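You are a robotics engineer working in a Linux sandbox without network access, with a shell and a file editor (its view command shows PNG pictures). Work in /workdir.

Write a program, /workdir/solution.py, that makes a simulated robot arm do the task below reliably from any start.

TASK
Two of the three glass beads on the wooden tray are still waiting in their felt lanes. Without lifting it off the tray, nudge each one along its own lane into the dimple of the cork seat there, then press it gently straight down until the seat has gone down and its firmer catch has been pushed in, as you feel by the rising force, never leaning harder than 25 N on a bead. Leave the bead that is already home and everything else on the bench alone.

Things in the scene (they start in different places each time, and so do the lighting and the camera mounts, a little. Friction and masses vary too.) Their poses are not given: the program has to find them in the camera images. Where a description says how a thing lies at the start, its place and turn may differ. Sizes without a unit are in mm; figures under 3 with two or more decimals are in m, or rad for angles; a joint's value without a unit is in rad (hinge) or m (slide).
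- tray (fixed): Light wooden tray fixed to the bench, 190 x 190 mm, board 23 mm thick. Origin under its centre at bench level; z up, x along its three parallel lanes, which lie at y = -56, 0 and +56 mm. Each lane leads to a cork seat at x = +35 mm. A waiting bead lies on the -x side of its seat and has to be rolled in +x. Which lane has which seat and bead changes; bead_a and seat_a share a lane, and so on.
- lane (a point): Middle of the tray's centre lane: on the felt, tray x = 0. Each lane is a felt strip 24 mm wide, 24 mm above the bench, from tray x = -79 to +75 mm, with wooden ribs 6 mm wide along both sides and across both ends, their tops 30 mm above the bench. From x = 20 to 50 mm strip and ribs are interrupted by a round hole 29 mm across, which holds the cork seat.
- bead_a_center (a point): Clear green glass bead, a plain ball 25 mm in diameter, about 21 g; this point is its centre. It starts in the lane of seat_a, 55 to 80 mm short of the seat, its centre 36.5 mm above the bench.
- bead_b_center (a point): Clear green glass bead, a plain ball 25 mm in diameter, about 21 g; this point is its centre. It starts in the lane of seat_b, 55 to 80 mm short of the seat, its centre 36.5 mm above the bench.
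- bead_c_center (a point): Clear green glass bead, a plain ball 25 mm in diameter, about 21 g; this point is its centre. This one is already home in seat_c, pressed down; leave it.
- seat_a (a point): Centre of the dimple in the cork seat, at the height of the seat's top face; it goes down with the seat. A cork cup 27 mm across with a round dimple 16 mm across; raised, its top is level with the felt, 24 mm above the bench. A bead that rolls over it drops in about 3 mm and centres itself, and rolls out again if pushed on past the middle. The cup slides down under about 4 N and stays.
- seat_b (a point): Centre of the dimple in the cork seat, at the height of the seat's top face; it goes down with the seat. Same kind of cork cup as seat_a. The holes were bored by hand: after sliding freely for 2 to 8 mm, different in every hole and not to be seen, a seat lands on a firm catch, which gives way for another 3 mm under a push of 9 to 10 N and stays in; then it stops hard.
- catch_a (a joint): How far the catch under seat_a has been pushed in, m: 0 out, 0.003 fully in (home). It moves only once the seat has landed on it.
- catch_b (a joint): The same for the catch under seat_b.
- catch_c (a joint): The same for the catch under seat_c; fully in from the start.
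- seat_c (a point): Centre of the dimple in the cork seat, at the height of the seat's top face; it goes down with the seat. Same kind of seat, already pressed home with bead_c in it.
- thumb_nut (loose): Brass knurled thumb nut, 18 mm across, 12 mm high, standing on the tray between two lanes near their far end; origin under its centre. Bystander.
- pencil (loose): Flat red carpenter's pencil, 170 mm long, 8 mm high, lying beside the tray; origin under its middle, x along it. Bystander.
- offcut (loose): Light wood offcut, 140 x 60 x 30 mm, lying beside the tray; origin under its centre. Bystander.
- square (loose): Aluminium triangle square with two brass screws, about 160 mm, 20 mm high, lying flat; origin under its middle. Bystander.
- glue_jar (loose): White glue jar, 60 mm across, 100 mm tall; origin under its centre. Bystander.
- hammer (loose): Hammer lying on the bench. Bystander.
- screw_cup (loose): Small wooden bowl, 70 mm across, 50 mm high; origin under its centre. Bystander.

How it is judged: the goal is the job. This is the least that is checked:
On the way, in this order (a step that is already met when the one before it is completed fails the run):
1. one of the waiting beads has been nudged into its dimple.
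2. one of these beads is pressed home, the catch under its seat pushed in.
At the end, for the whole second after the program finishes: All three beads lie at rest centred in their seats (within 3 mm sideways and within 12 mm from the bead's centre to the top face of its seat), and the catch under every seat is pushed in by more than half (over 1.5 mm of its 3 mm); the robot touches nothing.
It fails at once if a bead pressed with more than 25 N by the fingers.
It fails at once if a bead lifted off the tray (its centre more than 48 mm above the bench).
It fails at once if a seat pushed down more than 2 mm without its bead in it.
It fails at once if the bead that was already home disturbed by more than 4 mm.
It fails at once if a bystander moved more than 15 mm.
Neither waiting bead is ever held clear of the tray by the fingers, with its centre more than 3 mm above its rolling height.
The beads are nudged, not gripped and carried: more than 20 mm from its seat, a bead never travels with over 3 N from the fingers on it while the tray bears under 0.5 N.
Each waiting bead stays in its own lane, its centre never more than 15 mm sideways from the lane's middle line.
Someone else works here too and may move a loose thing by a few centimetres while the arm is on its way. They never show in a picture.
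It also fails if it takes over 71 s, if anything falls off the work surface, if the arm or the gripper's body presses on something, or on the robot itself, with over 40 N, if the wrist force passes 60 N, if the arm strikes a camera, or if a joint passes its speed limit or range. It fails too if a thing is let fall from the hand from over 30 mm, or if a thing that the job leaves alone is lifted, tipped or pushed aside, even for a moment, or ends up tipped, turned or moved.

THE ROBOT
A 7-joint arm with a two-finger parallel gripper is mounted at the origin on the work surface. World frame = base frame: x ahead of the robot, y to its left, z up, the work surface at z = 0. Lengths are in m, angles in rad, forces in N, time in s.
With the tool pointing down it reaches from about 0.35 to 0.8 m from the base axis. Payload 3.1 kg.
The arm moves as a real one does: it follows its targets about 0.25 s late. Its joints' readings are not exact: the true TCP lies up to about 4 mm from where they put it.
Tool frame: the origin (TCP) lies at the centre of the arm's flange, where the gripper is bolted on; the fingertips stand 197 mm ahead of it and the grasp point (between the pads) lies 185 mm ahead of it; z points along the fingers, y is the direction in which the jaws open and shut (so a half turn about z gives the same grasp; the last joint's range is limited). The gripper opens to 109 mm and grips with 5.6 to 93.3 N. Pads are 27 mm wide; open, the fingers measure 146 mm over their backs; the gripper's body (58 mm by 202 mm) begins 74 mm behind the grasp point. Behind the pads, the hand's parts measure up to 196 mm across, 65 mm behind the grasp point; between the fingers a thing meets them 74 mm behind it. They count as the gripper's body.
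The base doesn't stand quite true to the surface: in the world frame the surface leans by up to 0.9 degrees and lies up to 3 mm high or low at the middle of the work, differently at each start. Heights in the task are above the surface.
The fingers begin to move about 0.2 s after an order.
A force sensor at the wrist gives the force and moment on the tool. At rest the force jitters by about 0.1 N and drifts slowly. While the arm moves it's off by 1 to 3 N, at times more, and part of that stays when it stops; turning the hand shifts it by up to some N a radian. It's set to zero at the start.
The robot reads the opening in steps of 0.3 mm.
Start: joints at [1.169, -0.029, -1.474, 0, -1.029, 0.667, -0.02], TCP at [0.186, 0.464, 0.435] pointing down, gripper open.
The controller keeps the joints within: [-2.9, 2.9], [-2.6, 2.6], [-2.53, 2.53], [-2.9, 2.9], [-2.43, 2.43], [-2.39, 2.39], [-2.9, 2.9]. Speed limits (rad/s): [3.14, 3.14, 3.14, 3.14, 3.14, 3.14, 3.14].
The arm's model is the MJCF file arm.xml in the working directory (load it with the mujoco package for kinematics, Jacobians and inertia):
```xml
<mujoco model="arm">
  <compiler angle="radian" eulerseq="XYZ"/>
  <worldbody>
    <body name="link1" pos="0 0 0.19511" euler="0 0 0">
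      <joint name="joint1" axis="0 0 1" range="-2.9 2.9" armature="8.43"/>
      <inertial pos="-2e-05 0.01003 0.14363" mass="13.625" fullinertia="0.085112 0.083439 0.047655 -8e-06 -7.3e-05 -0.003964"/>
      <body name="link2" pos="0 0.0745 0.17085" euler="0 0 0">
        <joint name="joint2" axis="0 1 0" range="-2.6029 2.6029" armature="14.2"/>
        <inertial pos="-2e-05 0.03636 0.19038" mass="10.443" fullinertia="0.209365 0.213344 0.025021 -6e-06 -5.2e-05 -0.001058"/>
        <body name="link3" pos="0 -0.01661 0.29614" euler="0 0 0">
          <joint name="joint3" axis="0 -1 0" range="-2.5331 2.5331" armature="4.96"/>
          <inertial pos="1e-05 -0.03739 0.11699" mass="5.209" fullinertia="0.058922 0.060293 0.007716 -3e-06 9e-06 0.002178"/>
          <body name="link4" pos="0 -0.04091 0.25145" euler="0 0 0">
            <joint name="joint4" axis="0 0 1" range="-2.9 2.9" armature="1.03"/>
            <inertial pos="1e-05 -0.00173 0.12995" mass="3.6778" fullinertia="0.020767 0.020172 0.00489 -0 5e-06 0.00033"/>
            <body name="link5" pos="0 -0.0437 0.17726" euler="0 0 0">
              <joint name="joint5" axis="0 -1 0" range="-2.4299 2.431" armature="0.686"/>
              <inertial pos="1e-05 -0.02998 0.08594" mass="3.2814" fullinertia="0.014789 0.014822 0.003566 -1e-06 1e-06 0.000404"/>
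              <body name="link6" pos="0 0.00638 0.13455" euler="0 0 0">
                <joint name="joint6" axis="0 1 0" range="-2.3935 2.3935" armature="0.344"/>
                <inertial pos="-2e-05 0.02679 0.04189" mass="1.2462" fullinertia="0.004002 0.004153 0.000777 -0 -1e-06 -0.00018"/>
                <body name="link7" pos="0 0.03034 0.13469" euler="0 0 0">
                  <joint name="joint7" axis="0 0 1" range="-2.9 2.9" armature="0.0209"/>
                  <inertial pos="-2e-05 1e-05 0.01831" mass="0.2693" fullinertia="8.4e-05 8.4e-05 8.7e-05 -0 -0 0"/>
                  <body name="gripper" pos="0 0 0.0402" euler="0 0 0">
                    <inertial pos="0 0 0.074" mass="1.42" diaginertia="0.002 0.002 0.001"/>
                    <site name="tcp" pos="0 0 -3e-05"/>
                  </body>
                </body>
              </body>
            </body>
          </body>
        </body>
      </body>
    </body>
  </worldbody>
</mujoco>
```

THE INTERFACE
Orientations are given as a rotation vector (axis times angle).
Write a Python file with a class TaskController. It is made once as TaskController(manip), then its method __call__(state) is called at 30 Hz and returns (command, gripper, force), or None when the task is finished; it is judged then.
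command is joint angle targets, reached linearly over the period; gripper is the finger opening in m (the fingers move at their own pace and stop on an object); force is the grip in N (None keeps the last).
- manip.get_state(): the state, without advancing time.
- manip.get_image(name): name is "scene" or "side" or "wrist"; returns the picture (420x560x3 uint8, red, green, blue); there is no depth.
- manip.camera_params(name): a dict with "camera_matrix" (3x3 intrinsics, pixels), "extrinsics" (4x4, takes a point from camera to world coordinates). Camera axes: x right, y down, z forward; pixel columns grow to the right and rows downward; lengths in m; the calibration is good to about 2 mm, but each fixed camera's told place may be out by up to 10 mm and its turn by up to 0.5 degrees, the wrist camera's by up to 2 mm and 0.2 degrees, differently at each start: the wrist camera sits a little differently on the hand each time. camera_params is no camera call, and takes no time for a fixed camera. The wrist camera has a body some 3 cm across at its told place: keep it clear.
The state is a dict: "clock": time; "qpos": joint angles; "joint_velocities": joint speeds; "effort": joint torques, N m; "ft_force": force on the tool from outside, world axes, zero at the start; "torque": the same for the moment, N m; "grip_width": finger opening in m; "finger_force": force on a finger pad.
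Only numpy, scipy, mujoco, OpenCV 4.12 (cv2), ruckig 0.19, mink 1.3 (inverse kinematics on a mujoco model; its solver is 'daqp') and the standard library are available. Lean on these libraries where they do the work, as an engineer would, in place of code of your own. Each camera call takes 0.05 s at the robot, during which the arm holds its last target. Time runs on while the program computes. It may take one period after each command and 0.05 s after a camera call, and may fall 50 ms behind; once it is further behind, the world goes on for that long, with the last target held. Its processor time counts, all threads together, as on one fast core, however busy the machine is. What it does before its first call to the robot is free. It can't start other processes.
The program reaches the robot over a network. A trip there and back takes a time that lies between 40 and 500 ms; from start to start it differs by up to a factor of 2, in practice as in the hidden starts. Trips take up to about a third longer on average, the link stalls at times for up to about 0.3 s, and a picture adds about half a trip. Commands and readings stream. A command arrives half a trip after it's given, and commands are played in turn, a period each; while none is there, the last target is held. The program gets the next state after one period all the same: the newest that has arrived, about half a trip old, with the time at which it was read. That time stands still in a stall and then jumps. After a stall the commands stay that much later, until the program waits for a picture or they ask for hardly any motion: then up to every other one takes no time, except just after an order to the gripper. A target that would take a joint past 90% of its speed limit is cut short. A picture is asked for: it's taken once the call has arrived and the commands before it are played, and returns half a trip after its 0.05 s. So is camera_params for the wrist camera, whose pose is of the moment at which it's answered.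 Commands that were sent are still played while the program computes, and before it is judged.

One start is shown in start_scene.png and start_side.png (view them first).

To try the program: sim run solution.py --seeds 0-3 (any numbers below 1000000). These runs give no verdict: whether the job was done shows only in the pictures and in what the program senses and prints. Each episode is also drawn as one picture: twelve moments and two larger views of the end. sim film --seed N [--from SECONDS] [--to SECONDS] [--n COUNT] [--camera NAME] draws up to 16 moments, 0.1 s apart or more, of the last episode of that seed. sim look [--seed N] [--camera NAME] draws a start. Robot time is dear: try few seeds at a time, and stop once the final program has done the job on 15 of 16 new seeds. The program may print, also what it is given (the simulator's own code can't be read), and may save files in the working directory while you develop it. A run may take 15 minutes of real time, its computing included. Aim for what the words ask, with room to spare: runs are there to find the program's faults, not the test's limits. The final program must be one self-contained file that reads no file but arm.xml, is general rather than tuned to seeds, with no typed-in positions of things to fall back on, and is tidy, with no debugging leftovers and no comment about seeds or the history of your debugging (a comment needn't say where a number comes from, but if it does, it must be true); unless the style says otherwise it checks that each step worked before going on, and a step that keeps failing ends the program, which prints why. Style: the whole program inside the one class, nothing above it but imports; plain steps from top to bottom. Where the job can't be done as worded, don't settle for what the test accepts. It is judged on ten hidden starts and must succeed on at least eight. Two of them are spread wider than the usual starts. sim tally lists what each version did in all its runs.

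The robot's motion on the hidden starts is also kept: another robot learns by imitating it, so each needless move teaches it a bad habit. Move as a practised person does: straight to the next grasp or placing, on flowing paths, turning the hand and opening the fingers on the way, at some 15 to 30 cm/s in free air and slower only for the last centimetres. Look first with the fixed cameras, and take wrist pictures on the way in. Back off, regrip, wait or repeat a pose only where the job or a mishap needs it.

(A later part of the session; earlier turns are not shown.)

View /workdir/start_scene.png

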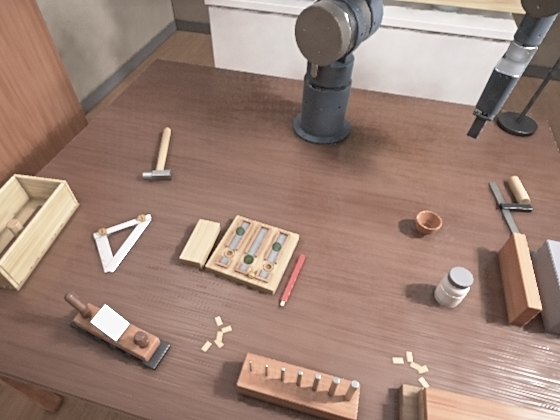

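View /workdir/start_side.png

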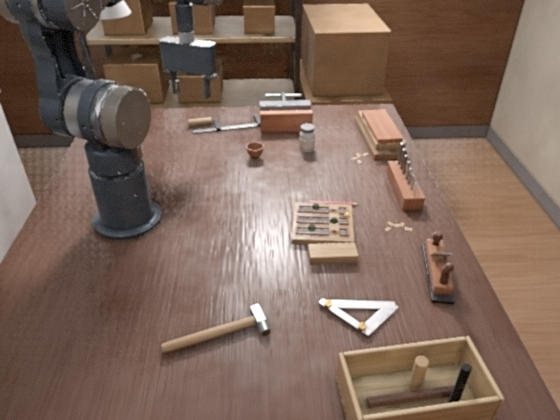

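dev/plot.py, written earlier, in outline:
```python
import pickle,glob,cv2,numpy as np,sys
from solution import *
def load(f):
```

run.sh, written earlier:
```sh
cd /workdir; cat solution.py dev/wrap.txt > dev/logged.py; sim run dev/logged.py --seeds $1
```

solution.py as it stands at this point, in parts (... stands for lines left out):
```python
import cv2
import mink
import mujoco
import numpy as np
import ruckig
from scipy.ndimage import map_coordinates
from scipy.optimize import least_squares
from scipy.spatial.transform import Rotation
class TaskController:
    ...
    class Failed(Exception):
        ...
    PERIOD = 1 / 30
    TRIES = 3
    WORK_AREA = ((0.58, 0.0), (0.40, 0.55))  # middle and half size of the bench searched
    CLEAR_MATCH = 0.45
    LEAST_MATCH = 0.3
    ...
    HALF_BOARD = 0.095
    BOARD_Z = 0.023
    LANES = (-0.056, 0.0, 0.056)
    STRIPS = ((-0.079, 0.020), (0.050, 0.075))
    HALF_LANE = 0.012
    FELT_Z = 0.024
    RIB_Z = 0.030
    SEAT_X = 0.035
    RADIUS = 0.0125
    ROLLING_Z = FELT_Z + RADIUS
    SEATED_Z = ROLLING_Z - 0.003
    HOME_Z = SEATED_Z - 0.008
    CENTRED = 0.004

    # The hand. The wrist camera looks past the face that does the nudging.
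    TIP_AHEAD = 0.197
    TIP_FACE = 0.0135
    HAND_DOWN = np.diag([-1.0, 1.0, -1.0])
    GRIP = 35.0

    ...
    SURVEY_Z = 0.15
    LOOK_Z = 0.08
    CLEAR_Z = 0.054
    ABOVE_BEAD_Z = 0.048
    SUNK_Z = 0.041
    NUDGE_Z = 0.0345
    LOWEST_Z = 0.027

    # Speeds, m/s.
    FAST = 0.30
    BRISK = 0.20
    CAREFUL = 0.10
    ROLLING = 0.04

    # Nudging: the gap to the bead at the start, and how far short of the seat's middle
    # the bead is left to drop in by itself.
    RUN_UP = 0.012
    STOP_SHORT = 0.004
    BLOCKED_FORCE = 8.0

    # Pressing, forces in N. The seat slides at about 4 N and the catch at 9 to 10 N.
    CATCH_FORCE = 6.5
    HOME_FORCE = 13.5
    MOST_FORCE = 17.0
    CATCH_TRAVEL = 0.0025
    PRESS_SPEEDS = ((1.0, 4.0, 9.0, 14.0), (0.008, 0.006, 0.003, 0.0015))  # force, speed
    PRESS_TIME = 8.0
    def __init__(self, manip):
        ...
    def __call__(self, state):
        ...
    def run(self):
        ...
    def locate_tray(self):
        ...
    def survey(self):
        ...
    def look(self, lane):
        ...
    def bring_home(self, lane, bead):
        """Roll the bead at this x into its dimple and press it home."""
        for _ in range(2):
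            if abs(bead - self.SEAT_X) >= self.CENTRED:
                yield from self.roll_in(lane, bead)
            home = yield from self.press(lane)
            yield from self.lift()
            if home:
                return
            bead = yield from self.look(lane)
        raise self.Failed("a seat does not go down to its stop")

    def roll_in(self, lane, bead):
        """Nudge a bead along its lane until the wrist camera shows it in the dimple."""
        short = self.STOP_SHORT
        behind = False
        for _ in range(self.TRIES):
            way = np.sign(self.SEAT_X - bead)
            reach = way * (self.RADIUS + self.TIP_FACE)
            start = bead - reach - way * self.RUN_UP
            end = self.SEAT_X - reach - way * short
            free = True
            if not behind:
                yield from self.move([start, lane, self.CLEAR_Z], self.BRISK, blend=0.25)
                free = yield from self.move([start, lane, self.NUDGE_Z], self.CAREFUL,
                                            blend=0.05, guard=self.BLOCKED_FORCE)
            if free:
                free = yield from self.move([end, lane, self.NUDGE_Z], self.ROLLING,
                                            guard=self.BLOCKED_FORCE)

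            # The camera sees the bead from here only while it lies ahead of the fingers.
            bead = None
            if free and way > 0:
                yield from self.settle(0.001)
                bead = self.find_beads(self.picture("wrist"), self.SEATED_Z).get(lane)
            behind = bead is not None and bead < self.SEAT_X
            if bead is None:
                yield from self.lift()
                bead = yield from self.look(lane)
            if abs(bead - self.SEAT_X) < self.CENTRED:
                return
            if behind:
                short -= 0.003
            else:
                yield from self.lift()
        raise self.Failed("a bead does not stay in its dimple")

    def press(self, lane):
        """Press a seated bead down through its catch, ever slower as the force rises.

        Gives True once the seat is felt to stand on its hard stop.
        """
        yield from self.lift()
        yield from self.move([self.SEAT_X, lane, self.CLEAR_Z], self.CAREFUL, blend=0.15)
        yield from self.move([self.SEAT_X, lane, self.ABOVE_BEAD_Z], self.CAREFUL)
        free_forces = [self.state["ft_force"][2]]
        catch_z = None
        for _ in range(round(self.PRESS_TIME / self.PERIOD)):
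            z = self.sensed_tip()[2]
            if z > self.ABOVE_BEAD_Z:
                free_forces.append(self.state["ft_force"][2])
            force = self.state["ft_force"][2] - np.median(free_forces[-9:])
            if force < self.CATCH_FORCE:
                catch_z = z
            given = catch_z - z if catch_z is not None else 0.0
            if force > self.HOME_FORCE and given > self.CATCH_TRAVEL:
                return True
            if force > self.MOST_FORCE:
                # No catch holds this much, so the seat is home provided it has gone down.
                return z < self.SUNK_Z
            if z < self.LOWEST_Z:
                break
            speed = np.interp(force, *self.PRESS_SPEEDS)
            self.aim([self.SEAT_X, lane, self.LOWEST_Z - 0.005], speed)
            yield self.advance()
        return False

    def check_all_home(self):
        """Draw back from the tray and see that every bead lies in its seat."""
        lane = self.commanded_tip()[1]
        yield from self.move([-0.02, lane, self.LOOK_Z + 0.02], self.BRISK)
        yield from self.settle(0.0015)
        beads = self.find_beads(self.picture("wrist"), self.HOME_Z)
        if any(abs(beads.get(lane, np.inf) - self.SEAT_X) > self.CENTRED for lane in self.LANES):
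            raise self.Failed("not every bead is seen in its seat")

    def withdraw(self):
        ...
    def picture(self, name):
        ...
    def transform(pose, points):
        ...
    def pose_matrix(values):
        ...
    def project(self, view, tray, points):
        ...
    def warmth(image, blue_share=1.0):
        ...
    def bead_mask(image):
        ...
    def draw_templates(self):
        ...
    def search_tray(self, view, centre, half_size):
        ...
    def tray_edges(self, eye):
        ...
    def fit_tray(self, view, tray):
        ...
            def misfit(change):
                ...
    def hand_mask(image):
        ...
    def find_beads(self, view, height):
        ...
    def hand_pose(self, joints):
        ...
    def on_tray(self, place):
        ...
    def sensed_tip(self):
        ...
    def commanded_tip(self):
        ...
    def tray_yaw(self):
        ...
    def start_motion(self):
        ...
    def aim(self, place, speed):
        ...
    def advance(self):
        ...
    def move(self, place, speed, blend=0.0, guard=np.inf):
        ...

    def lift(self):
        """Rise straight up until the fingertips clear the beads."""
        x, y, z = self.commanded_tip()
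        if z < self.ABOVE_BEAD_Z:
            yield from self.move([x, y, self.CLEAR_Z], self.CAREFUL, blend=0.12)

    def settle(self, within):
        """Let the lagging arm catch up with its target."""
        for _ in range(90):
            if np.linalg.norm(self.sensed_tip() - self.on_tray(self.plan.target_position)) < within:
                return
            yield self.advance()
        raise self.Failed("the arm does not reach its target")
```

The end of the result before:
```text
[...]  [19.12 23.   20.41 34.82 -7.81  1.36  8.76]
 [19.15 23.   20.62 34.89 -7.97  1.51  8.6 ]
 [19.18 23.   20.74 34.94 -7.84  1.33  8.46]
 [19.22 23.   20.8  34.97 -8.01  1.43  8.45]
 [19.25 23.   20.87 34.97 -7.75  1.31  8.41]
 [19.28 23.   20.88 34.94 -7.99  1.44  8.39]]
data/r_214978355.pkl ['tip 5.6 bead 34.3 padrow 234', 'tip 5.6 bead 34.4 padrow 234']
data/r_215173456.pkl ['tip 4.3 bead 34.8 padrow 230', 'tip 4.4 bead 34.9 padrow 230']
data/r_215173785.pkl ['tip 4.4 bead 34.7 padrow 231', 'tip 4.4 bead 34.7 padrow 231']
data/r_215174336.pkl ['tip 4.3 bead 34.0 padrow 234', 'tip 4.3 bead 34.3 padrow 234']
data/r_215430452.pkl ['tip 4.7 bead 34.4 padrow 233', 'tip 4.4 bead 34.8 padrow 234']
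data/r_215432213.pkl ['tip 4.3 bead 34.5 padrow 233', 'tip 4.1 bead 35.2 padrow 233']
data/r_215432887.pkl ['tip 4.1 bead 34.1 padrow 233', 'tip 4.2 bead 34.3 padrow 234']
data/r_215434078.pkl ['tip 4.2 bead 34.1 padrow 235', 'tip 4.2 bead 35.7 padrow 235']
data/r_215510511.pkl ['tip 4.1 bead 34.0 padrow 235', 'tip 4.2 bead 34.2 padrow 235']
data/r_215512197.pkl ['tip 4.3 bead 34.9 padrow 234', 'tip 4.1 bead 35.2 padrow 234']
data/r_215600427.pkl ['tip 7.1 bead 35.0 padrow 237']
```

```bash
cd /workdir; python - <<'E'
s=open('solution.py').read()
def rep(a,b):
    global s
    assert a in s,a
    s=s.replace(a,b)
a=s.index("    def roll_in");b=s.index("    def press(")
s=s[:a]+'''    def roll_in(self, lane, bead):
        """Nudge a bead along its lane until the wrist camera shows it in the dimple."""
        reach = self.RADIUS + self.TIP_FACE
        end = self.SEAT_X - reach - self.STOP_SHORT
        behind = False
        for _ in range(self.TRIES):
            if bead > self.SEAT_X:
                raise self.Failed("a bead lies beyond its seat")

            # Come down behind the bead, then roll it to the dimple.
            if not behind:
                start = bead - reach - self.RUN_UP
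                yield from self.move([start, lane, self.CLEAR_Z], self.BRISK, blend=0.25)
                behind = yield from self.move([start, lane, self.NUDGE_Z], self.CAREFUL,
                                              blend=0.05, guard=self.BLOCKED_FORCE)
            if behind:
                behind = yield from self.move([end, lane, self.NUDGE_Z], self.ROLLING,
                                              guard=self.BLOCKED_FORCE)
            if behind:
                behind = yield from self.settle(0.001)

            # See where it lies: from here if all went smoothly, else from above.
            if behind:
                bead = self.find_beads(self.picture("wrist"), self.SEATED_Z).get(lane)
                behind = bead is not None
            if not behind:
                yield from self.lift()
                bead = yield from self.look(lane)
            if abs(bead - self.SEAT_X) < self.CENTRED:
                return
            if behind:
                end += 0.003
        raise self.Failed("a bead does not drop into its dimple")

'''+s[b:]
a=s.index("    def settle(")
s=s[:a]+'''    def settle(self, within):
        """Let the lagging arm catch up with its target; gives False if it is held back."""
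        for _ in range(round(1.5 / self.PERIOD)):
            if np.linalg.norm(self.sensed_tip() - self.commanded_tip()) < within:
                return True
            yield self.advance()
        return False
'''
rep('''        yield from self.lift()
        yield from self.move([self.SEAT_X, lane, self.CLEAR_Z]''','''        yield from self.lift()
        yield from self.move([self.SEAT_X, lane, self.CLEAR_Z]''')
rep('''        lane = self.commanded_tip()[1]
        yield from self.move([-0.02, lane, self.LOOK_Z + 0.02], self.BRISK)''','''        yield from self.move([-0.02, self.commanded_tip()[1], self.LOOK_Z + 0.02], self.BRISK)''')
rep('''    # Nudging: the gap to the bead at the start, and how far short of the seat's middle
    # the bead is left to drop in by itself.''','''    # Nudging: the gap to the bead at the start, how far short of the seat's middle the bead
    # is left to drop in by itself, and the force in N that means the fingers are blocked.''')
rep("    CENTRED = 0.004\n","    CENTRED = 0.004  # a bead this near the seat's middle is in the dimple\n")
open('solution.py','w').write(s)
E
sed -i 's/0.018 if/0.014 if/' dev/fault.txt
cat solution.py dev/wrap.txt dev/fault.txt > dev/logged.py; sim run dev/logged.py --seeds 16; cat solution.py; awk 'length>100' solution.py
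```

```text
seed 16: ran (21.57 s, 0.26 s of it while the program computed)
  peaks (forces smoothed over 0.04 s; joint_speed as a share of its limit): {'wrist_N': 15.2, 'joint_speed': 0.22}
  printed:
    {-0.056: -37.9, 0.056: -34.7, 0.0: 34.8}
    nudge to [-0.002999999999999999, 0.056, 0.0345]
    {0.056: 22.2, 0.0: 36.1}
    nudge to [0.008, 0.056, 0.0345]
    {0.056: 34.8, 0.0: 36.3}
    {-0.056: -37.8, 0.056: 33.4, 0.0: 33.7}
    nudge to [0.019000000000000003, -0.056, 0.0345]
    {0.0: 37.4, 0.056: 37.9, -0.056: 42.7}
    Stopped: a bead lies beyond its seat.
    /workdir/data/r_215687671.pkl
seed 16 drawn, picture: /workdir/pics/film_15_16.png
1 run
import cv2
import mink
import mujoco
import numpy as np
import ruckig
from scipy.ndimage import map_coordinates
from scipy.optimize import least_squares
from scipy.spatial.transform import Rotation


class TaskController:
    """Rolls each waiting bead into its seat with the shut fingertips, then presses it home.

    Lengths are in m. Places on the tray are in the tray's frame, and the hand's place is
    the middle of its shut fingertips.
    """

    class Failed(Exception):
        """A step did not work and the job ends."""

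    PERIOD = 1 / 30
    TRIES = 3
    WORK_AREA = ((0.58, 0.0), (0.40, 0.55))  # middle and half size of the bench searched
    CLEAR_MATCH = 0.45
    LEAST_MATCH = 0.3

    # The tray.
    HALF_BOARD = 0.095
    BOARD_Z = 0.023
    LANES = (-0.056, 0.0, 0.056)
    STRIPS = ((-0.079, 0.020), (0.050, 0.075))
    HALF_LANE = 0.012
    FELT_Z = 0.024
    RIB_Z = 0.030
    SEAT_X = 0.035
    RADIUS = 0.0125
    ROLLING_Z = FELT_Z + RADIUS
    SEATED_Z = ROLLING_Z - 0.003
    HOME_Z = SEATED_Z - 0.008
    CENTRED = 0.004  # a bead this near the seat's middle is in the dimple

    # The hand. The wrist camera looks past the face that does the nudging.
    TIP_AHEAD = 0.197
    TIP_FACE = 0.0135
    HAND_DOWN = np.diag([-1.0, 1.0, -1.0])
    GRIP = 35.0

    # Heights of the fingertips above the bench.
    SURVEY_Z = 0.15
    LOOK_Z = 0.08
    CLEAR_Z = 0.054
    ABOVE_BEAD_Z = 0.048
    SUNK_Z = 0.041
    NUDGE_Z = 0.0345
    LOWEST_Z = 0.027

    # Speeds, m/s.
    FAST = 0.30
    BRISK = 0.20
    CAREFUL = 0.10
    ROLLING = 0.04

    # Nudging: the gap to the bead at the start, how far short of the seat's middle the bead
    # is left to drop in by itself, and the force in N that means the fingers are blocked.
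    RUN_UP = 0.012
    STOP_SHORT = 0.004
    BLOCKED_FORCE = 8.0

    # Pressing, forces in N. The seat slides at about 4 N and the catch at 9 to 10 N.
    CATCH_FORCE = 6.5
    HOME_FORCE = 13.5
    MOST_FORCE = 17.0
    CATCH_TRAVEL = 0.0025
    PRESS_SPEEDS = ((1.0, 4.0, 9.0, 14.0), (0.008, 0.006, 0.003, 0.0015))  # force, speed
    PRESS_TIME = 8.0

    def __init__(self, manip):
        cv2.setNumThreads(1)
        self.manip = manip
        model = mujoco.MjModel.from_xml_path("arm.xml")
        self.arm = mink.Configuration(model)
        self.sensed_arm = mink.Configuration(model)
        self.reach = mink.FrameTask("tcp", "site", position_cost=1.0, orientation_cost=1.0)
        self.posture = mink.PostureTask(model, cost=[0, 0.002, 0.002, 0.01, 0.002, 0.002, 0])
        self.limits = [mink.ConfigurationLimit(model)]
        self.planner = ruckig.Ruckig(6, self.PERIOD)
        self.plan = ruckig.InputParameter(6)
        self.step = ruckig.OutputParameter(6)
        self.templates = self.draw_templates()
        self.state = None
        self.tray = None
        self.steps = self.run()

    def __call__(self, state):
        self.state = state
        return next(self.steps, None)

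    # ------------------------------------------------------------------ the job

    def run(self):
        """The whole job; yields one command a period."""
        self.start_motion()
        try:
            self.locate_tray()
            waiting = yield from self.survey()
            first, second = sorted(waiting, reverse=True)
            yield from self.bring_home(first, waiting[first])
            bead = yield from self.look(second)
            yield from self.bring_home(second, bead)
            yield from self.check_all_home()
            print("All three beads are home.")
        except self.Failed as reason:
            print(f"Stopped: {reason}.")
            yield from self.withdraw()

    def locate_tray(self):
        """Place the tray roughly with a fixed camera."""
        matches = []
        for name in ("scene", "side"):
            matches.append(self.search_tray(self.picture(name), *self.WORK_AREA))
            if matches[-1][0] > self.CLEAR_MATCH:
                break
        score, tray = max(matches, key=lambda match: match[0])
        if score < self.LEAST_MATCH:
            raise self.Failed("the fixed cameras do not show the tray")
        self.tray = tray

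    def survey(self):
        """Come in over the near end of the lanes, measure the tray and find the waiting beads."""
        for attempt in range(self.TRIES):
            yield from self.move([-0.055, 0.02, self.SURVEY_Z + 0.03 * attempt], self.FAST)
            yield from self.settle(0.0015)
            view = self.picture("wrist")
            score, rough = self.search_tray(view, self.tray[:2, 3], (0.17, 0.17))
            tray = self.fit_tray(view, rough) if score > self.LEAST_MATCH else None
            if tray is None:
                continue
            self.tray = tray
            beads = self.find_beads(view, self.ROLLING_Z)
            waiting = {lane: x for lane, x in beads.items() if x < self.SEAT_X - self.RADIUS}
            if len(beads) == 3 and len(waiting) == 2:
                return waiting
        raise self.Failed("the wrist camera does not show the tray with two beads waiting")

    def look(self, lane):
        """Go to the near end of a lane and find the x of its bead afresh."""
        for attempt in range(self.TRIES):
            back = 0.02 * attempt
            yield from self.move([-0.07 - back, lane, self.LOOK_Z + 2 * back], self.BRISK)
            yield from self.settle(0.0015)
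            beads = self.find_beads(self.picture("wrist"), self.ROLLING_Z)
            if lane in beads:
                return beads[lane]
        raise self.Failed("a bead is not to be seen in its lane")

    def bring_home(self, lane, bead):
        """Roll the bead at this x into its dimple and press it home."""
        for _ in range(2):
            if abs(bead - self.SEAT_X) >= self.CENTRED:
                yield from self.roll_in(lane, bead)
            home = yield from self.press(lane)
            yield from self.lift()
            if home:
                return
            bead = yield from self.look(lane)
        raise self.Failed("a seat does not go down to its stop")

    def roll_in(self, lane, bead):
        """Nudge a bead along its lane until the wrist camera shows it in the dimple."""
        reach = self.RADIUS + self.TIP_FACE
        end = self.SEAT_X - reach - self.STOP_SHORT
        behind = False
        for _ in range(self.TRIES):
            if bead > self.SEAT_X:
                raise self.Failed("a bead lies beyond its seat")

            # Come down behind the bead, then roll it to the dimple.
            if not behind:
                start = bead - reach - self.RUN_UP
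                yield from self.move([start, lane, self.CLEAR_Z], self.BRISK, blend=0.25)
                behind = yield from self.move([start, lane, self.NUDGE_Z], self.CAREFUL,
                                              blend=0.05, guard=self.BLOCKED_FORCE)
            if behind:
                behind = yield from self.move([end, lane, self.NUDGE_Z], self.ROLLING,
                                              guard=self.BLOCKED_FORCE)
            if behind:
                behind = yield from self.settle(0.001)

            # See where it lies: from here if all went smoothly, else from above.
            if behind:
                bead = self.find_beads(self.picture("wrist"), self.SEATED_Z).get(lane)
                behind = bead is not None
            if not behind:
                yield from self.lift()
                bead = yield from self.look(lane)
            if abs(bead - self.SEAT_X) < self.CENTRED:
                return
            if behind:
                end += 0.003
        raise self.Failed("a bead does not drop into its dimple")

    def press(self, lane):
        """Press a seated bead down through its catch, ever slower as the force rises.

        Gives True once the seat is felt to stand on its hard stop.
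        """
        yield from self.lift()
        yield from self.move([self.SEAT_X, lane, self.CLEAR_Z], self.CAREFUL, blend=0.15)
        yield from self.move([self.SEAT_X, lane, self.ABOVE_BEAD_Z], self.CAREFUL)
        free_forces = [self.state["ft_force"][2]]
        catch_z = None
        for _ in range(round(self.PRESS_TIME / self.PERIOD)):
            z = self.sensed_tip()[2]
            if z > self.ABOVE_BEAD_Z:
                free_forces.append(self.state["ft_force"][2])
            force = self.state["ft_force"][2] - np.median(free_forces[-9:])
            if force < self.CATCH_FORCE:
                catch_z = z
            given = catch_z - z if catch_z is not None else 0.0
            if force > self.HOME_FORCE and given > self.CATCH_TRAVEL:
                return True
            if force > self.MOST_FORCE:
                # No catch holds this much, so the seat is home provided it has gone down.
                return z < self.SUNK_Z
            if z < self.LOWEST_Z:
                break
            speed = np.interp(force, *self.PRESS_SPEEDS)
            self.aim([self.SEAT_X, lane, self.LOWEST_Z - 0.005], speed)
            yield self.advance()
        return False

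    def check_all_home(self):
        """Draw back from the tray and see that every bead lies in its seat."""
        yield from self.move([-0.02, self.commanded_tip()[1], self.LOOK_Z + 0.02], self.BRISK)
        yield from self.settle(0.0015)
        beads = self.find_beads(self.picture("wrist"), self.HOME_Z)
        if any(abs(beads.get(lane, np.inf) - self.SEAT_X) > self.CENTRED for lane in self.LANES):
            raise self.Failed("not every bead is seen in its seat")

    def withdraw(self):
        """Take the fingers clear of the tray."""
        if self.tray is not None:
            x, y, z = self.commanded_tip()
            yield from self.move([x, y, max(z, self.LOOK_Z)], self.CAREFUL)

    # ------------------------------------------------------------------ seeing

    def picture(self, name):
        image = self.manip.get_image(name)
        params = self.manip.camera_params(name)
        return image, np.asarray(params["camera_matrix"]), np.asarray(params["extrinsics"])

    @staticmethod
    def transform(pose, points):
        return np.asarray(points) @ pose[:3, :3].T + pose[:3, 3]

    @staticmethod
    def pose_matrix(values):
        """4x4 pose from x, y, z, roll, pitch, yaw."""
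        pose = np.eye(4)
        pose[:3, :3] = Rotation.from_euler("xyz", values[3:]).as_matrix()
        pose[:3, 3] = values[:3]
        return pose

    def project(self, view, tray, points):
        _, intrinsics, camera = view
        rays = self.transform(np.linalg.inv(camera) @ tray, points) @ intrinsics.T
        return rays[..., :2] / rays[..., 2:]

    @staticmethod
    def warmth(image, blue_share=1.0):
        """Red less blue: high on wood and cork, low on felt, beads and the bench."""
        return image[..., 0] - np.float32(blue_share) * image[..., 2]

    @staticmethod
    def bead_mask(image):
        """The green of the beads, however bright the light."""
        red, green, blue = cv2.split(cv2.GaussianBlur(image.astype(np.float32), (0, 0), 1.0))
        return (green - (red + blue) / 2) / (red + green + blue + 30) > 0.045

    def draw_templates(self):
        """The tray's pattern of wood and felt from above, 3 mm a pixel, at every turn."""
        y, x = np.mgrid[-0.132:0.133:0.001, -0.132:0.133:0.001][:, :264, :264] + 0.0005
        wood = np.maximum(np.abs(x), np.abs(y)) < self.HALF_BOARD
        for lane in self.LANES:
            for start, end in self.STRIPS:
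                wood &= ~((np.abs(y - lane) < self.HALF_LANE) & (x > start) & (x < end))
        templates = []
        for degrees in range(-180, 180, 4):
            turn = cv2.getRotationMatrix2D((131.5, 131.5), -degrees, 1.0)
            turned = cv2.warpAffine(wood.astype(np.float32), turn, (264, 264))
            small = cv2.resize(turned, (88, 88), interpolation=cv2.INTER_AREA)
            templates.append((np.radians(degrees), small - cv2.GaussianBlur(small, (0, 0), 4)))
        return templates

    def search_tray(self, view, centre, half_size):
        """Match the templates against the view laid flat; gives the score and the tray's pose."""
        xs, ys = (np.arange(c - h, c + h, 0.003) for c, h in zip(centre, half_size))
        x, y = np.meshgrid(xs, ys)
        plane = np.stack([x, y, np.full_like(x, self.FELT_Z)], -1)
        pixels = self.project(view, np.eye(4), plane).astype(np.float32)
        flat = cv2.remap(self.warmth(view[0], 0.8), pixels, None, cv2.INTER_LINEAR,
                         borderMode=cv2.BORDER_REPLICATE)
        flat -= cv2.GaussianBlur(flat, (0, 0), 4)
        best = (-1.0, None)
        for yaw, template in self.templates:
            scores = cv2.matchTemplate(flat, template, cv2.TM_CCOEFF_NORMED)
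            _, score, _, (column, row) = cv2.minMaxLoc(scores)
            if score > best[0]:
                place = [xs[column] + 43.5 * 0.003, ys[row] + 43.5 * 0.003, 0, 0, 0, yaw]
                best = (score, self.pose_matrix(np.array(place)))
        return best

    def tray_edges(self, eye):
        """Points on the edges seen from the eye, their outward directions and their kinds.

        Kind 0 is an edge of the felt, at a rib's foot or hidden by its top; kind 1 is the board's.
        """
        edges = []
        for side in (-1, 1):
            for lane in self.LANES:
                for start, end in self.STRIPS:
                    y = lane + side * self.HALF_LANE
                    z = self.RIB_Z if side * (eye[1] - y) > 0 else self.FELT_Z
                    for x in np.arange(start + 0.005, end - 0.004, 0.004):
                        edges.append([x, y, z, 0, side, 0, 0])
                    x = end if side > 0 else start
                    ribbed = abs(x - self.SEAT_X) > 0.02
                    z = self.RIB_Z if ribbed and side * (eye[0] - x) > 0 else self.FELT_Z
                    for y in lane + np.linspace(-0.007, 0.007, 7):
                        edges.append([x, y, z, side, 0, 0, 0])
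            for along in np.linspace(-0.09, 0.09, 60):
                edges.append([along, side * self.HALF_BOARD, self.BOARD_Z, 0, side, 0, 1])
                edges.append([side * self.HALF_BOARD, along, self.BOARD_Z, side, 0, 0, 1])
        edges = np.array(edges)
        return edges[:, :3], edges[:, 3:6], edges[:, 6].astype(int)

    def fit_tray(self, view, tray):
        """Refine the tray's pose on its edges in a wrist picture; None if they do not fit."""
        image, _, camera = view
        darkness = -cv2.cvtColor(image, cv2.COLOR_RGB2GRAY).astype(np.float32)
        layers = [cv2.GaussianBlur(layer, (0, 0), 0.8) for layer in (self.warmth(image), darkness)]
        hidden = (self.bead_mask(image) | self.hand_mask(image)).astype(np.uint8)
        hidden = cv2.dilate(hidden, np.ones((7, 7), np.uint8))
        for span in (9, 4, 3):
            eye = self.transform(np.linalg.inv(tray), camera[:3, 3])
            points, outward, kinds = self.tray_edges(eye)
            pixels = self.project(view, tray, points)
            along = self.project(view, tray, points + 0.001 * np.cross(outward, [0, 0, 1])) - pixels
            normals = along[:, ::-1] * [1, -1] / np.linalg.norm(along, axis=1, keepdims=True)

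            # Across each edge, find where its layer rises most steeply.
            offsets = np.arange(-span, span + 0.1, 0.25)
            probes = (pixels[:, None] + offsets[:, None] * normals[:, None]).T[::-1]
            profiles = np.choose(kinds, [map_coordinates(one, probes, order=1) for one in layers])
            rise = np.gradient(profiles, 0.25, axis=0)
            weights = np.maximum(rise - 0.5 * rise.max(0), 0) + 1e-9
            found = pixels + (offsets @ weights / weights.sum(0))[:, None] * normals
            seen = ~map_coordinates(hidden, probes, order=0, cval=1).any(0) & (rise.max(0) > 3)
            if np.sum(seen & (kinds == 0)) < 80:
                return None

            # Blur shifts each kind of edge a little, and the bench is nearly level.
            def misfit(change):
                pose, blur = tray @ self.pose_matrix(change[:6]), change[6:]
                gaps = ((self.project(view, pose, points) - found) * normals).sum(1) + blur[kinds]
                return np.r_[gaps[seen], 2 * blur, pose[:2, 2] / 0.01]

            fit = least_squares(misfit, np.zeros(8), loss="soft_l1", f_scale=0.4,
                                x_scale="jac", max_nfev=12)
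            tray = tray @ self.pose_matrix(fit.x[:6])
        return tray if np.percentile(np.abs(fit.fun), 80) < 1.0 else None

    @staticmethod
    def hand_mask(image):
        """The part of a wrist picture that the shut hand may cover."""
        mask = np.zeros(image.shape[:2], bool)
        mask[262:] = True
        mask[224:, 212:342] = True
        return mask

    def find_beads(self, view, height):
        """The tray x of the bead in each lane that shows one, its centre taken at this height."""
        image, intrinsics, camera = view
        camera = np.linalg.inv(self.tray) @ camera
        green = (self.bead_mask(image) & ~self.hand_mask(image)).astype(np.uint8)
        beads = {}
        for contour in cv2.findContours(green, cv2.RETR_EXTERNAL, cv2.CHAIN_APPROX_SIMPLE)[0]:
            blob = cv2.moments(cv2.convexHull(contour))
            if blob["m00"] < 100:
                continue
            pixel = np.array([blob["m10"], blob["m01"], blob["m00"]]) / blob["m00"]
            ray = camera[:3, :3] @ np.linalg.solve(intrinsics, pixel)
            depth = (height - camera[2, 3]) / ray[2]
            x, y, _ = camera[:3, 3] + depth * ray
            size = blob["m00"] / (np.pi * (self.RADIUS * intrinsics[0, 0] / depth) ** 2)
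            for lane in self.LANES:
                if abs(y - lane) < 0.01 and abs(x) < 0.08 and 0.5 < size < 1.6:
                    beads[lane] = x
        return beads

    # ------------------------------------------------------------------ moving

    def hand_pose(self, joints):
        """x, y, z, roll, pitch and yaw of the fingertips; the angles are 0 straight down."""
        self.sensed_arm.update(np.asarray(joints))
        flange = self.sensed_arm.get_transform_frame_to_world("tcp", "site").as_matrix()
        angles = Rotation.from_matrix(flange[:3, :3] @ self.HAND_DOWN).as_euler("xyz")
        return np.r_[self.transform(flange, [0, 0, self.TIP_AHEAD]), angles]

    def on_tray(self, place):
        return self.transform(np.linalg.inv(self.tray), place[:3])

    def sensed_tip(self):
        return self.on_tray(self.hand_pose(self.state["qpos"]))

    def commanded_tip(self):
        return self.on_tray(self.plan.current_position)

    def tray_yaw(self):
        return np.arctan2(self.tray[1, 0], self.tray[0, 0])

    def start_motion(self):
        joints = np.array(self.state["qpos"])
        self.arm.update(joints)
        self.posture.set_target(joints)
        self.plan.current_position = self.hand_pose(joints)
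        self.plan.max_acceleration = [0.7] * 3 + [3.0] * 3
        self.plan.max_jerk = [5.0] * 3 + [20.0] * 3

    def aim(self, place, speed):
        """Head for a place on the tray with the hand upright and square to the lanes."""
        goal = np.r_[self.transform(self.tray, place), 0, 0, self.tray_yaw()]
        way = np.abs(goal[:3] - self.plan.current_position[:3]) + 1e-9
        self.plan.target_position = goal
        self.plan.max_velocity = [speed * way.max() / np.linalg.norm(way)] * 3 + [1.2] * 3

    def advance(self):
        """The next command on the way to the place aimed at."""
        self.planner.update(self.plan, self.step)
        self.step.pass_to_input(self.plan)
        pose = self.pose_matrix(np.array(self.step.new_position))
        turn = pose[:3, :3] @ self.HAND_DOWN
        self.reach.set_target(mink.SE3.from_rotation_and_translation(
            mink.SO3.from_matrix(turn), pose[:3, 3] - self.TIP_AHEAD * turn[:, 2]))
        for _ in range(2):
            change = mink.solve_ik(self.arm, [self.reach, self.posture], 1.0, "daqp",
                                   damping=1e-3, limits=self.limits)
            self.arm.integrate_inplace(change, 1.0)
        return self.arm.q.copy(), 0.0, self.GRIP

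    def move(self, place, speed, blend=0.0, guard=np.inf):
        """Move to a place, leaving the last `blend` seconds to flow into the next move.

        Gives False, at once, if the force on the hand changes by more than `guard`.
        """
        force = np.array(self.state["ft_force"])
        self.aim(place, speed)
        yield self.advance()
        while self.step.trajectory.duration - self.step.time > blend:
            if np.linalg.norm(self.state["ft_force"] - force) > guard:
                return False
            yield self.advance()
        return True

    def lift(self):
        """Rise straight up until the fingertips clear the beads."""
        x, y, z = self.commanded_tip()
        if z < self.ABOVE_BEAD_Z:
            yield from self.move([x, y, self.CLEAR_Z], self.CAREFUL, blend=0.12)

    def settle(self, within):
        """Let the lagging arm catch up with its target; gives False if it is held back."""
        for _ in range(round(1.5 / self.PERIOD)):
            if np.linalg.norm(self.sensed_tip() - self.commanded_tip()) < within:
                return True
            yield self.advance()
        return False
```

```bash
cd /workdir; python - <<'E'
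s=open('solution.py').read()
a="                behind = bead is not None\n"
assert a in s
s=s.replace(a,"                behind = bead is not None and bead < self.SEAT_X + self.CENTRED\n")
a="np.mgrid[-0.132:0.133:0.001, -0.132:0.133:0.001][:, :264, :264] + 0.0005"
assert a in s
s=s.replace(a,"(np.mgrid[:264, :264] - 131.5) * 0.001")
open('solution.py','w').write(s)
E
cat > dev/fake.py <<'E'
import sys,io,contextlib;sys.path.insert(0,'.')
from solution import *
from collections import deque
tm=TaskController(None).templates
class F(TaskController):
    def draw_templates(s): return tm
    def picture(s,n): return None
    def search_tray(s,*a): return .6,s.pose_matrix(np.r_[s.v[:2]+rng.normal(0,.006,2),0,0,0,s.v[5]+rng.normal(0,.03)])
    def fit_tray(s,*a): return s.pose_matrix(s.v)
    def find_beads(s,v,h):
        t=s.sensed_tip()
        if t[2]<.04: s.b[min(s.b,key=lambda l:abs(l-t[1]))]=.035
        return dict(s.b)
W=[]
for k in range(int(sys.argv[1]),int(sys.argv[2])):
    rng=np.random.default_rng(k);c=F(None)
    c.v=np.r_[rng.uniform(.42,.72),rng.uniform(-.32,.32),rng.normal(0,.002),rng.normal(0,.008,2),rng.uniform(-1,1)]
    c.b={l:rng.uniform(-.045,-.02) for l in c.LANES};c.b[c.LANES[k%3]]=.035
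    q=np.array([1.169,-.029,-1.474,0,-1.029,.667,-.02])+rng.normal(0,.02,7);Q=deque([q]*5,5);last=q;vm=0;err=0;n=0;fm=0;qm=np.zeros(7);T=c.pose_matrix(c.v);free=rng.uniform(.002,.008)
    o=io.StringIO()
    with contextlib.redirect_stdout(o):
      while True:
        q=q+(Q[0]-q)*.2;t=c.transform(np.linalg.inv(T),c.hand_pose(q)[:3]);d=.044-t[2]
        f=np.interp(d,[0,.0007,free+.0007,free+.002,free+.005,free+.015],[0,3.7,3.7,9.5,9.5,65]) if t[0]>.025 else 0;fm=max(f,fm)
        r=c(dict(qpos=q,ft_force=np.array([0,0,f])+rng.normal(0,.3,3)))
        if r is None:break
        Q.append(r[0]);vm=max(vm,abs(r[0]-last).max()*30);last=r[0];n+=1;qm=np.maximum(qm,abs(r[0]))
        err=max(err,np.linalg.norm(c.hand_pose(r[0])[:3]-c.plan.current_position[:3]))
    W.append([vm,err*1000,n/30,fm,*qm])
    if 'All three' not in o.getvalue() or err>.001: print(k,c.v.round(2),o.getvalue(),err)
print(np.max(W,0).round(2))
E
for i in 0 1 2 3; do OMP_NUM_THREADS=1 python dev/fake.py $((i*60)) $((i*60+60)) & done; wait
```

```text
[ 1.01  0.06 23.   16.62  1.21  1.08  2.13  0.05  1.33  1.03  1.53]
[ 0.95  0.07 23.   16.5   1.24  1.08  2.16  0.05  1.3   1.05  1.48]
[ 0.98  0.1  23.37 16.55  1.22  1.16  2.21  0.05  1.32  1.15  1.65]
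[ 0.96  0.08 22.9  16.71  1.22  1.11  2.19  0.06  1.34  1.09  1.35]
```

```bash
cd /workdir; sim run solution.py --seeds 100-107 | grep -v drawn | grep -v printed:
```

```text
seed 100: ran (24.92 s, 0.26 s of it while the program computed)
  peaks (forces smoothed over 0.04 s; joint_speed as a share of its limit): {'wrist_N': 15.89, 'joint_speed': 0.21}
    All three beads are home.
seed 101: ran (24.1 s, 0.2 s of it while the program computed)
  peaks (forces smoothed over 0.04 s; joint_speed as a share of its limit): {'wrist_N': 15.43, 'joint_speed': 0.22}
    All three beads are home.
seed 102: ran (24.76 s, 0.26 s of it while the program computed)
  peaks (forces smoothed over 0.04 s; joint_speed as a share of its limit): {'wrist_N': 15.66, 'joint_speed': 0.21}
    All three beads are home.
seed 103: ran (25.64 s, 0.29 s of it while the program computed)
  peaks (forces smoothed over 0.04 s; joint_speed as a share of its limit): {'wrist_N': 16.16, 'joint_speed': 0.23}
    All three beads are home.
seed 104: ran (25.38 s, 0.23 s of it while the program computed)
  peaks (forces smoothed over 0.04 s; joint_speed as a share of its limit): {'wrist_N': 15.79, 'joint_speed': 0.21}
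    All three beads are home.
seed 105: ran (24.5 s, 0.21 s of it while the program computed)
  peaks (forces smoothed over 0.04 s; joint_speed as a share of its limit): {'wrist_N': 15.0, 'joint_speed': 0.19}
    All three beads are home.
seed 106: ran (7.98 s, 0.38 s of it while the program computed)
  peaks (forces smoothed over 0.04 s; joint_speed as a share of its limit): {'wrist_N': 2.28, 'joint_speed': 0.23}
    Stopped: the wrist camera does not show the tray with two beads waiting.
seed 107: ran (24.9 s, 0.27 s of it while the program computed)
  peaks (forces smoothed over 0.04 s; joint_speed as a share of its limit): {'wrist_N': 15.39, 'joint_speed': 0.21}
    All three beads are home.
8 run
```

```bash
cd /workdir; sh dev/run.sh 106; cat > dev/g.py <<'E'
from plot import *
import os
f=sorted(glob.glob('data/r_*'),key=os.path.getmtime)[-1]
log,pics=pickle.load(open(f,'rb'));o=[]
for n,v,i,T in pics:
    if n!='wrist': print(n,c.search_tray(v,*c.WORK_AREA));continue
    sc,r=c.search_tray(v,T[:2,3],(.17,.17));T2=c.fit_tray(v,r);print(sc,r[:2].ravel(),T2 is not None)
    if T2 is not None: c.tray=T2;print(c.find_beads(v,c.ROLLING_Z))
    im=cv2.GaussianBlur(v[0].astype(np.float32),(0,0),1);g=(im[...,1]-(im[...,0]+im[...,2])/2)/(im.sum(2)+30)
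    a=np.clip(g*1200+60,0,255).astype(np.uint8)
    o.append(np.vstack([v[0][:300],np.dstack([np.where(g>.045,255,a),a,a])[:300]]))
cv2.imwrite('pics/t.png',np.hstack(o)[...,::-1])
E
python dev/g.py
```

View /workdir/pics/t.png

```text
seed 106: ran (7.98 s, 0.38 s of it while the program computed)
  peaks (forces smoothed over 0.04 s; joint_speed as a share of its limit): {'wrist_N': 2.28, 'joint_speed': 0.23}
  printed:
    Stopped: the wrist camera does not show the tray with two beads waiting.
    /workdir/data/r_215918940.pkl
seed 106 drawn, picture: /workdir/pics/film_24_106.png
1 run
scene (0.6805452108383179, array([[ 1.  ,  0.  ,  0.  ,  0.59],
       [ 0.  ,  1.  ,  0.  , -0.08],
       [ 0.  ,  0.  ,  1.  ,  0.  ],
       [ 0.  ,  0.  ,  0.  ,  1.  ]]))
0.6344409584999084 [ 1.    0.    0.    0.6   0.    1.    0.   -0.07] True
{-0.056: np.float64(0.03481147422506915)}
0.6592482328414917 [ 1.    0.    0.    0.6   0.    1.    0.   -0.07] True
{-0.056: np.float64(0.03520810884560168)}
0.7381619215011597 [ 1.    0.    0.    0.6   0.    1.    0.   -0.07] True
{-0.056: np.float64(0.03539905518215265)}
```

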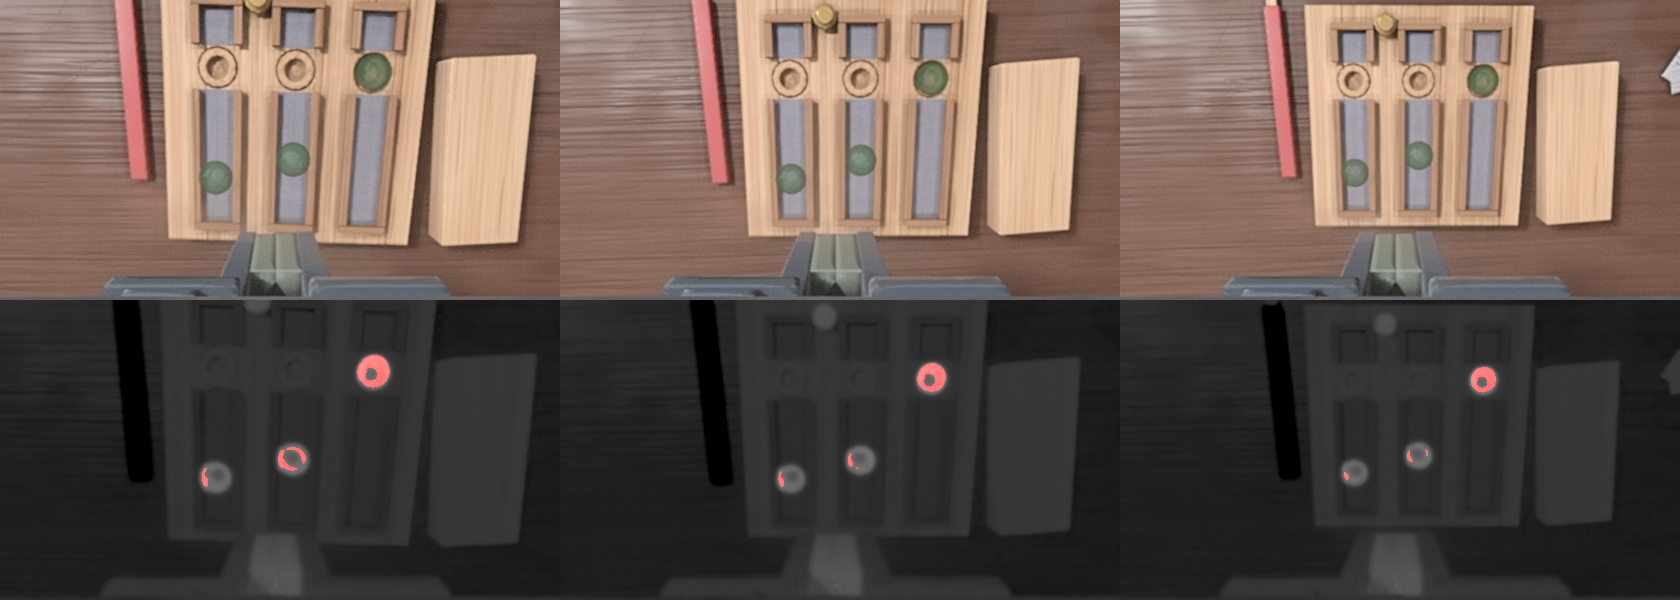

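```bash
cd /workdir; python - <<'E'
s=open('solution.py').read()
def rep(a,b):
    global s
    assert a in s,a
    s=s.replace(a,b)
a=s.index("    @staticmethod\n    def bead_mask");b=s.index("    def draw_templates")
s=s[:a]+'''    def greenness(self, view, tray):
        """How much greener each pixel is than the tray, whatever the light's strength and tint."""
        image = view[0]
        red, green, blue = cv2.split(cv2.GaussianBlur(image.astype(np.float32), (0, 0), 1.0))
        share = (green - (red + blue) / 2) / (red + green + blue + 30)
        corners = [[x * self.HALF_BOARD, y * self.HALF_BOARD, self.BOARD_Z]
                   for x, y in ((-1, -1), (-1, 1), (1, 1), (1, -1))]
        board = np.zeros(share.shape, np.uint8)
        cv2.fillConvexPoly(board, self.project(view, tray, corners).astype(np.int32), 1)
        board = (board > 0) & ~self.hand_mask(image)
        return np.where(board, share - np.median(share[board]), 0)

'''+s[b:]
rep("(self.bead_mask(image) | self.hand_mask(image)).astype(np.uint8)\n        hidden = cv2.dilate(hidden,","(self.greenness(view, tray) > 0.035) | self.hand_mask(image)\n        hidden = cv2.dilate(hidden.astype(np.uint8),")
a=s.index("    def find_beads");b=s.index("    # ------------------------------------------------------------------ moving")
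s=s[:a]+'''    def find_beads(self, view, height):
        """The tray x of the bead in each lane that shows one, its centre taken at this height.

        Glass looks paler in some lights, so several levels of green are tried, and in each
        lane the patch nearest to a bead's size counts.
        """
        _, intrinsics, camera = view
        camera = np.linalg.inv(self.tray) @ camera
        greenness = self.greenness(view, self.tray)
        beads, mismatches = {}, dict.fromkeys(self.LANES, 0.45)
        for level in (0.02, 0.03, 0.04, 0.055):
            green = (greenness > level).astype(np.uint8)
            for contour in cv2.findContours(green, cv2.RETR_EXTERNAL, cv2.CHAIN_APPROX_SIMPLE)[0]:
                patch = cv2.moments(cv2.convexHull(contour))
                if patch["m00"] < 100:
                    continue
                pixel = np.array([patch["m10"], patch["m01"], patch["m00"]]) / patch["m00"]
                ray = camera[:3, :3] @ np.linalg.solve(intrinsics, pixel)
                depth = (height - camera[2, 3]) / ray[2]
                x, y, _ = camera[:3, 3] + depth * ray
                area = np.pi * (self.RADIUS * intrinsics[0, 0] / depth) ** 2
                mismatch = abs(patch["m00"] / area - 1)
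                for lane in self.LANES:
                    if abs(y - lane) < 0.008 and mismatch < mismatches[lane]:
                        beads[lane], mismatches[lane] = x, mismatch
        return beads

'''+s[b:]
open('solution.py','w').write(s)
E
cat > dev/h.py <<'E'
from plot import *
import os,time
for f in sorted(glob.glob('data/r_*'),key=os.path.getmtime):
    log,pics=pickle.load(open(f,'rb'));c.tray=T=log[-1][2]
    W=[p[1] for p in pics if p[0]=='wrist' and p[3] is not None];v=W[0]
    g=c.greenness(v,T);B=c.find_beads(v,c.ROLLING_Z)
    def at(p,r=2):
        u=c.project(v,T,[p])[0].astype(int);return g[max(u[1]-r,0):u[1]+r+1,u[0]-r:u[0]+r+1]
    print(f[7:-4],'felt %.3f'%max(at([.01,l,.024]).mean() for l in c.LANES),'bead',[round(float(np.median(at([x,l,.036],10))),3) for l,x in B.items()])
    base=[c.find_beads(v,c.SEATED_Z) for v in W]
    print('    ',[[round(float(b[l])*1000,1) if l in b else None for l in c.LANES] for b in base])
    bad=0;worst=0
    for gain,sat in (([1,.93,1],1),([1,1.07,1],1),([.9,1,1.1],1),([1.1,1,.9],1),([.5,.5,.5],1),([1.3,1.3,1.3],1),([1,1,1],.65)):
        for k,(v,b) in enumerate(zip(W,base)):
            im=v[0].astype(float);m=im.mean(2,keepdims=True);v2=(np.clip((m+(im-m)*sat)*gain,0,255).astype(np.uint8),*v[1:])
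            b2=c.find_beads(v2,c.SEATED_Z)
            if set(b2)!=set(b): print('      diff',gain,sat,k,sorted(b),sorted(b2))
            worst=max([worst]+[abs(b[l]-b2[l]) for l in b if l in b2])
            if k==0:
                sc,r=c.search_tray(v2,T[:2,3],(.17,.17));T2=c.fit_tray(v2,r)
                if T2 is None or np.linalg.norm(T2[:3,3]-T[:3,3])>.0015: print('      fit',gain,sat,None if T2 is None else (T2-T)[:3,3]*1000)
    print('     worst shift %.1f'%(worst*1000))
E
python dev/h.py
```

```text
214978355 felt 0.000 bead [0.064, 0.064, 0.073]
     [[34.6, -37.6, -38.1], [29.9, -38.7, -39.2], [35.1, None, 6.4], [35.9, None, 34.5], [33.2, -38.4, 33.4], [30.7, -38.4, 30.6], [35.5, 6.2, 35.5], [36.4, 34.6, 36.2], [33.6, 33.3, 33.9]]
      fit [0.9, 1, 1.1] 1 [ 0.15 -0.41 -1.86]
     worst shift 0.6
215173456 felt -0.003 bead [0.068, 0.065, 0.087]
     [[-43.6, -43.7, 34.4], [None, 34.8, 36.8], [-44.0, 34.5, 33.7], [35.1, 36.6, 37.2], [36.2, 35.8, 35.9]]
      fit [0.9, 1, 1.1] 1 [-0.43 -0.49 -2.32]
     worst shift 0.1
215173785 felt -0.000 bead [0.091, 0.09, 0.097]
     [[-29.7, 33.9, -41.4], [None, 36.6, 34.6], [-30.3, 33.6, 33.3], [34.7, 36.8, 37.3], [35.5, 35.7, 35.7]]
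      fit [0.9, 1, 1.1] 1 [ 0.01 -0.51 -1.97]
     worst shift 0.1
215174336 felt 0.000 bead [0.064, 0.064, 0.073]
     [[34.5, -37.7, -38.1], [35.8, None, 34.2], [33.5, -38.4, 33.7], [36.3, 34.3, 36.1], [35.3, 35.6, 35.2]]
      fit [0.9, 1, 1.1] 1 [ 0.1  -0.43 -1.96]
     worst shift 0.1
215430452 felt -0.007 bead [0.066, 0.064, 0.066]
     [[-39.2, -26.9, 34.4], [None, 34.5, 36.2], [-39.7, 33.0, 33.2], [35.0, 37.0, 36.6], [35.7, 35.6, 35.5]]
      fit [0.9, 1, 1.1] 1 [ 0.03 -0.21 -1.5 ]
     worst shift 0.1
215432213 felt -0.000 bead [0.098, 0.092, 0.095]
     [[-40.7, 35.5, -23.2], [None, 36.8, 34.5], [-40.9, 34.2, 34.0], [35.1, 37.3, 37.7], [36.0, 35.9, 36.1]]
     worst shift 0.4
215432887 felt -0.006 bead [0.068, 0.068, 0.075]
     [[34.0, -40.0, -32.6], [36.1, None, 34.2], [33.1, -40.5, 32.8], [36.4, 34.3, 36.4], [34.9, 35.0, 35.0]]
     worst shift 0.1
215434078 felt 0.001 bead [0.083, 0.08, 0.09]
     [[-36.6, 34.2, -20.8], [None, 36.1, 34.3], [-36.8, 33.5, 34.1], [35.7, 36.9, 36.4], [35.8, 35.4, 35.4]]
      fit [0.9, 1, 1.1] 1 [-0.04 -0.12 -1.51]
     worst shift 0.1
215510511 felt -0.008 bead [0.054, 0.05, 0.054]
     [[34.8, -33.7, -28.7], [36.1, None, 34.0], [33.6, -34.4, 33.4], [36.4, 34.3, 36.7], [35.6, 35.5, 35.5]]
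     worst shift 0.2
215512197 felt -0.006 bead [0.055, 0.061, 0.059]
     [[-26.1, -37.2, 34.6], [None, 35.0, 36.8], [-26.1, 34.6, 34.0], [35.3, 37.0, 37.2], [36.1, 35.6, 35.7]]
      fit [0.9, 1, 1.1] 1 [-0.18 -0.22 -1.75]
     worst shift 0.1
215600427 felt -0.001 bead [0.076, 0.073, 0.076]
     [[-38.4, 34.8, -35.3], [None, 36.2, 22.5], [None, 36.6, 35.2], [-38.4, 34.2, 33.8]]
     worst shift 0.1
215687671 felt -0.001 bead [0.076, 0.073, 0.076]
     [[-38.4, 34.9, -35.3], [None, 36.2, 22.6], [None, 36.4, 35.1], [-38.3, 34.2, 34.0], [43.0, 37.5, 37.9]]
     worst shift 0.2
215918940 felt -0.004 bead [0.046, 0.051, 0.061]
     [[34.4, -28.1, -43.3], [34.7, -28.0, -43.0], [35.0, -27.8, -43.0]]
      fit [0.9, 1, 1.1] 1 [-0.41 -0.71 -1.77]
     worst shift 77.6
```

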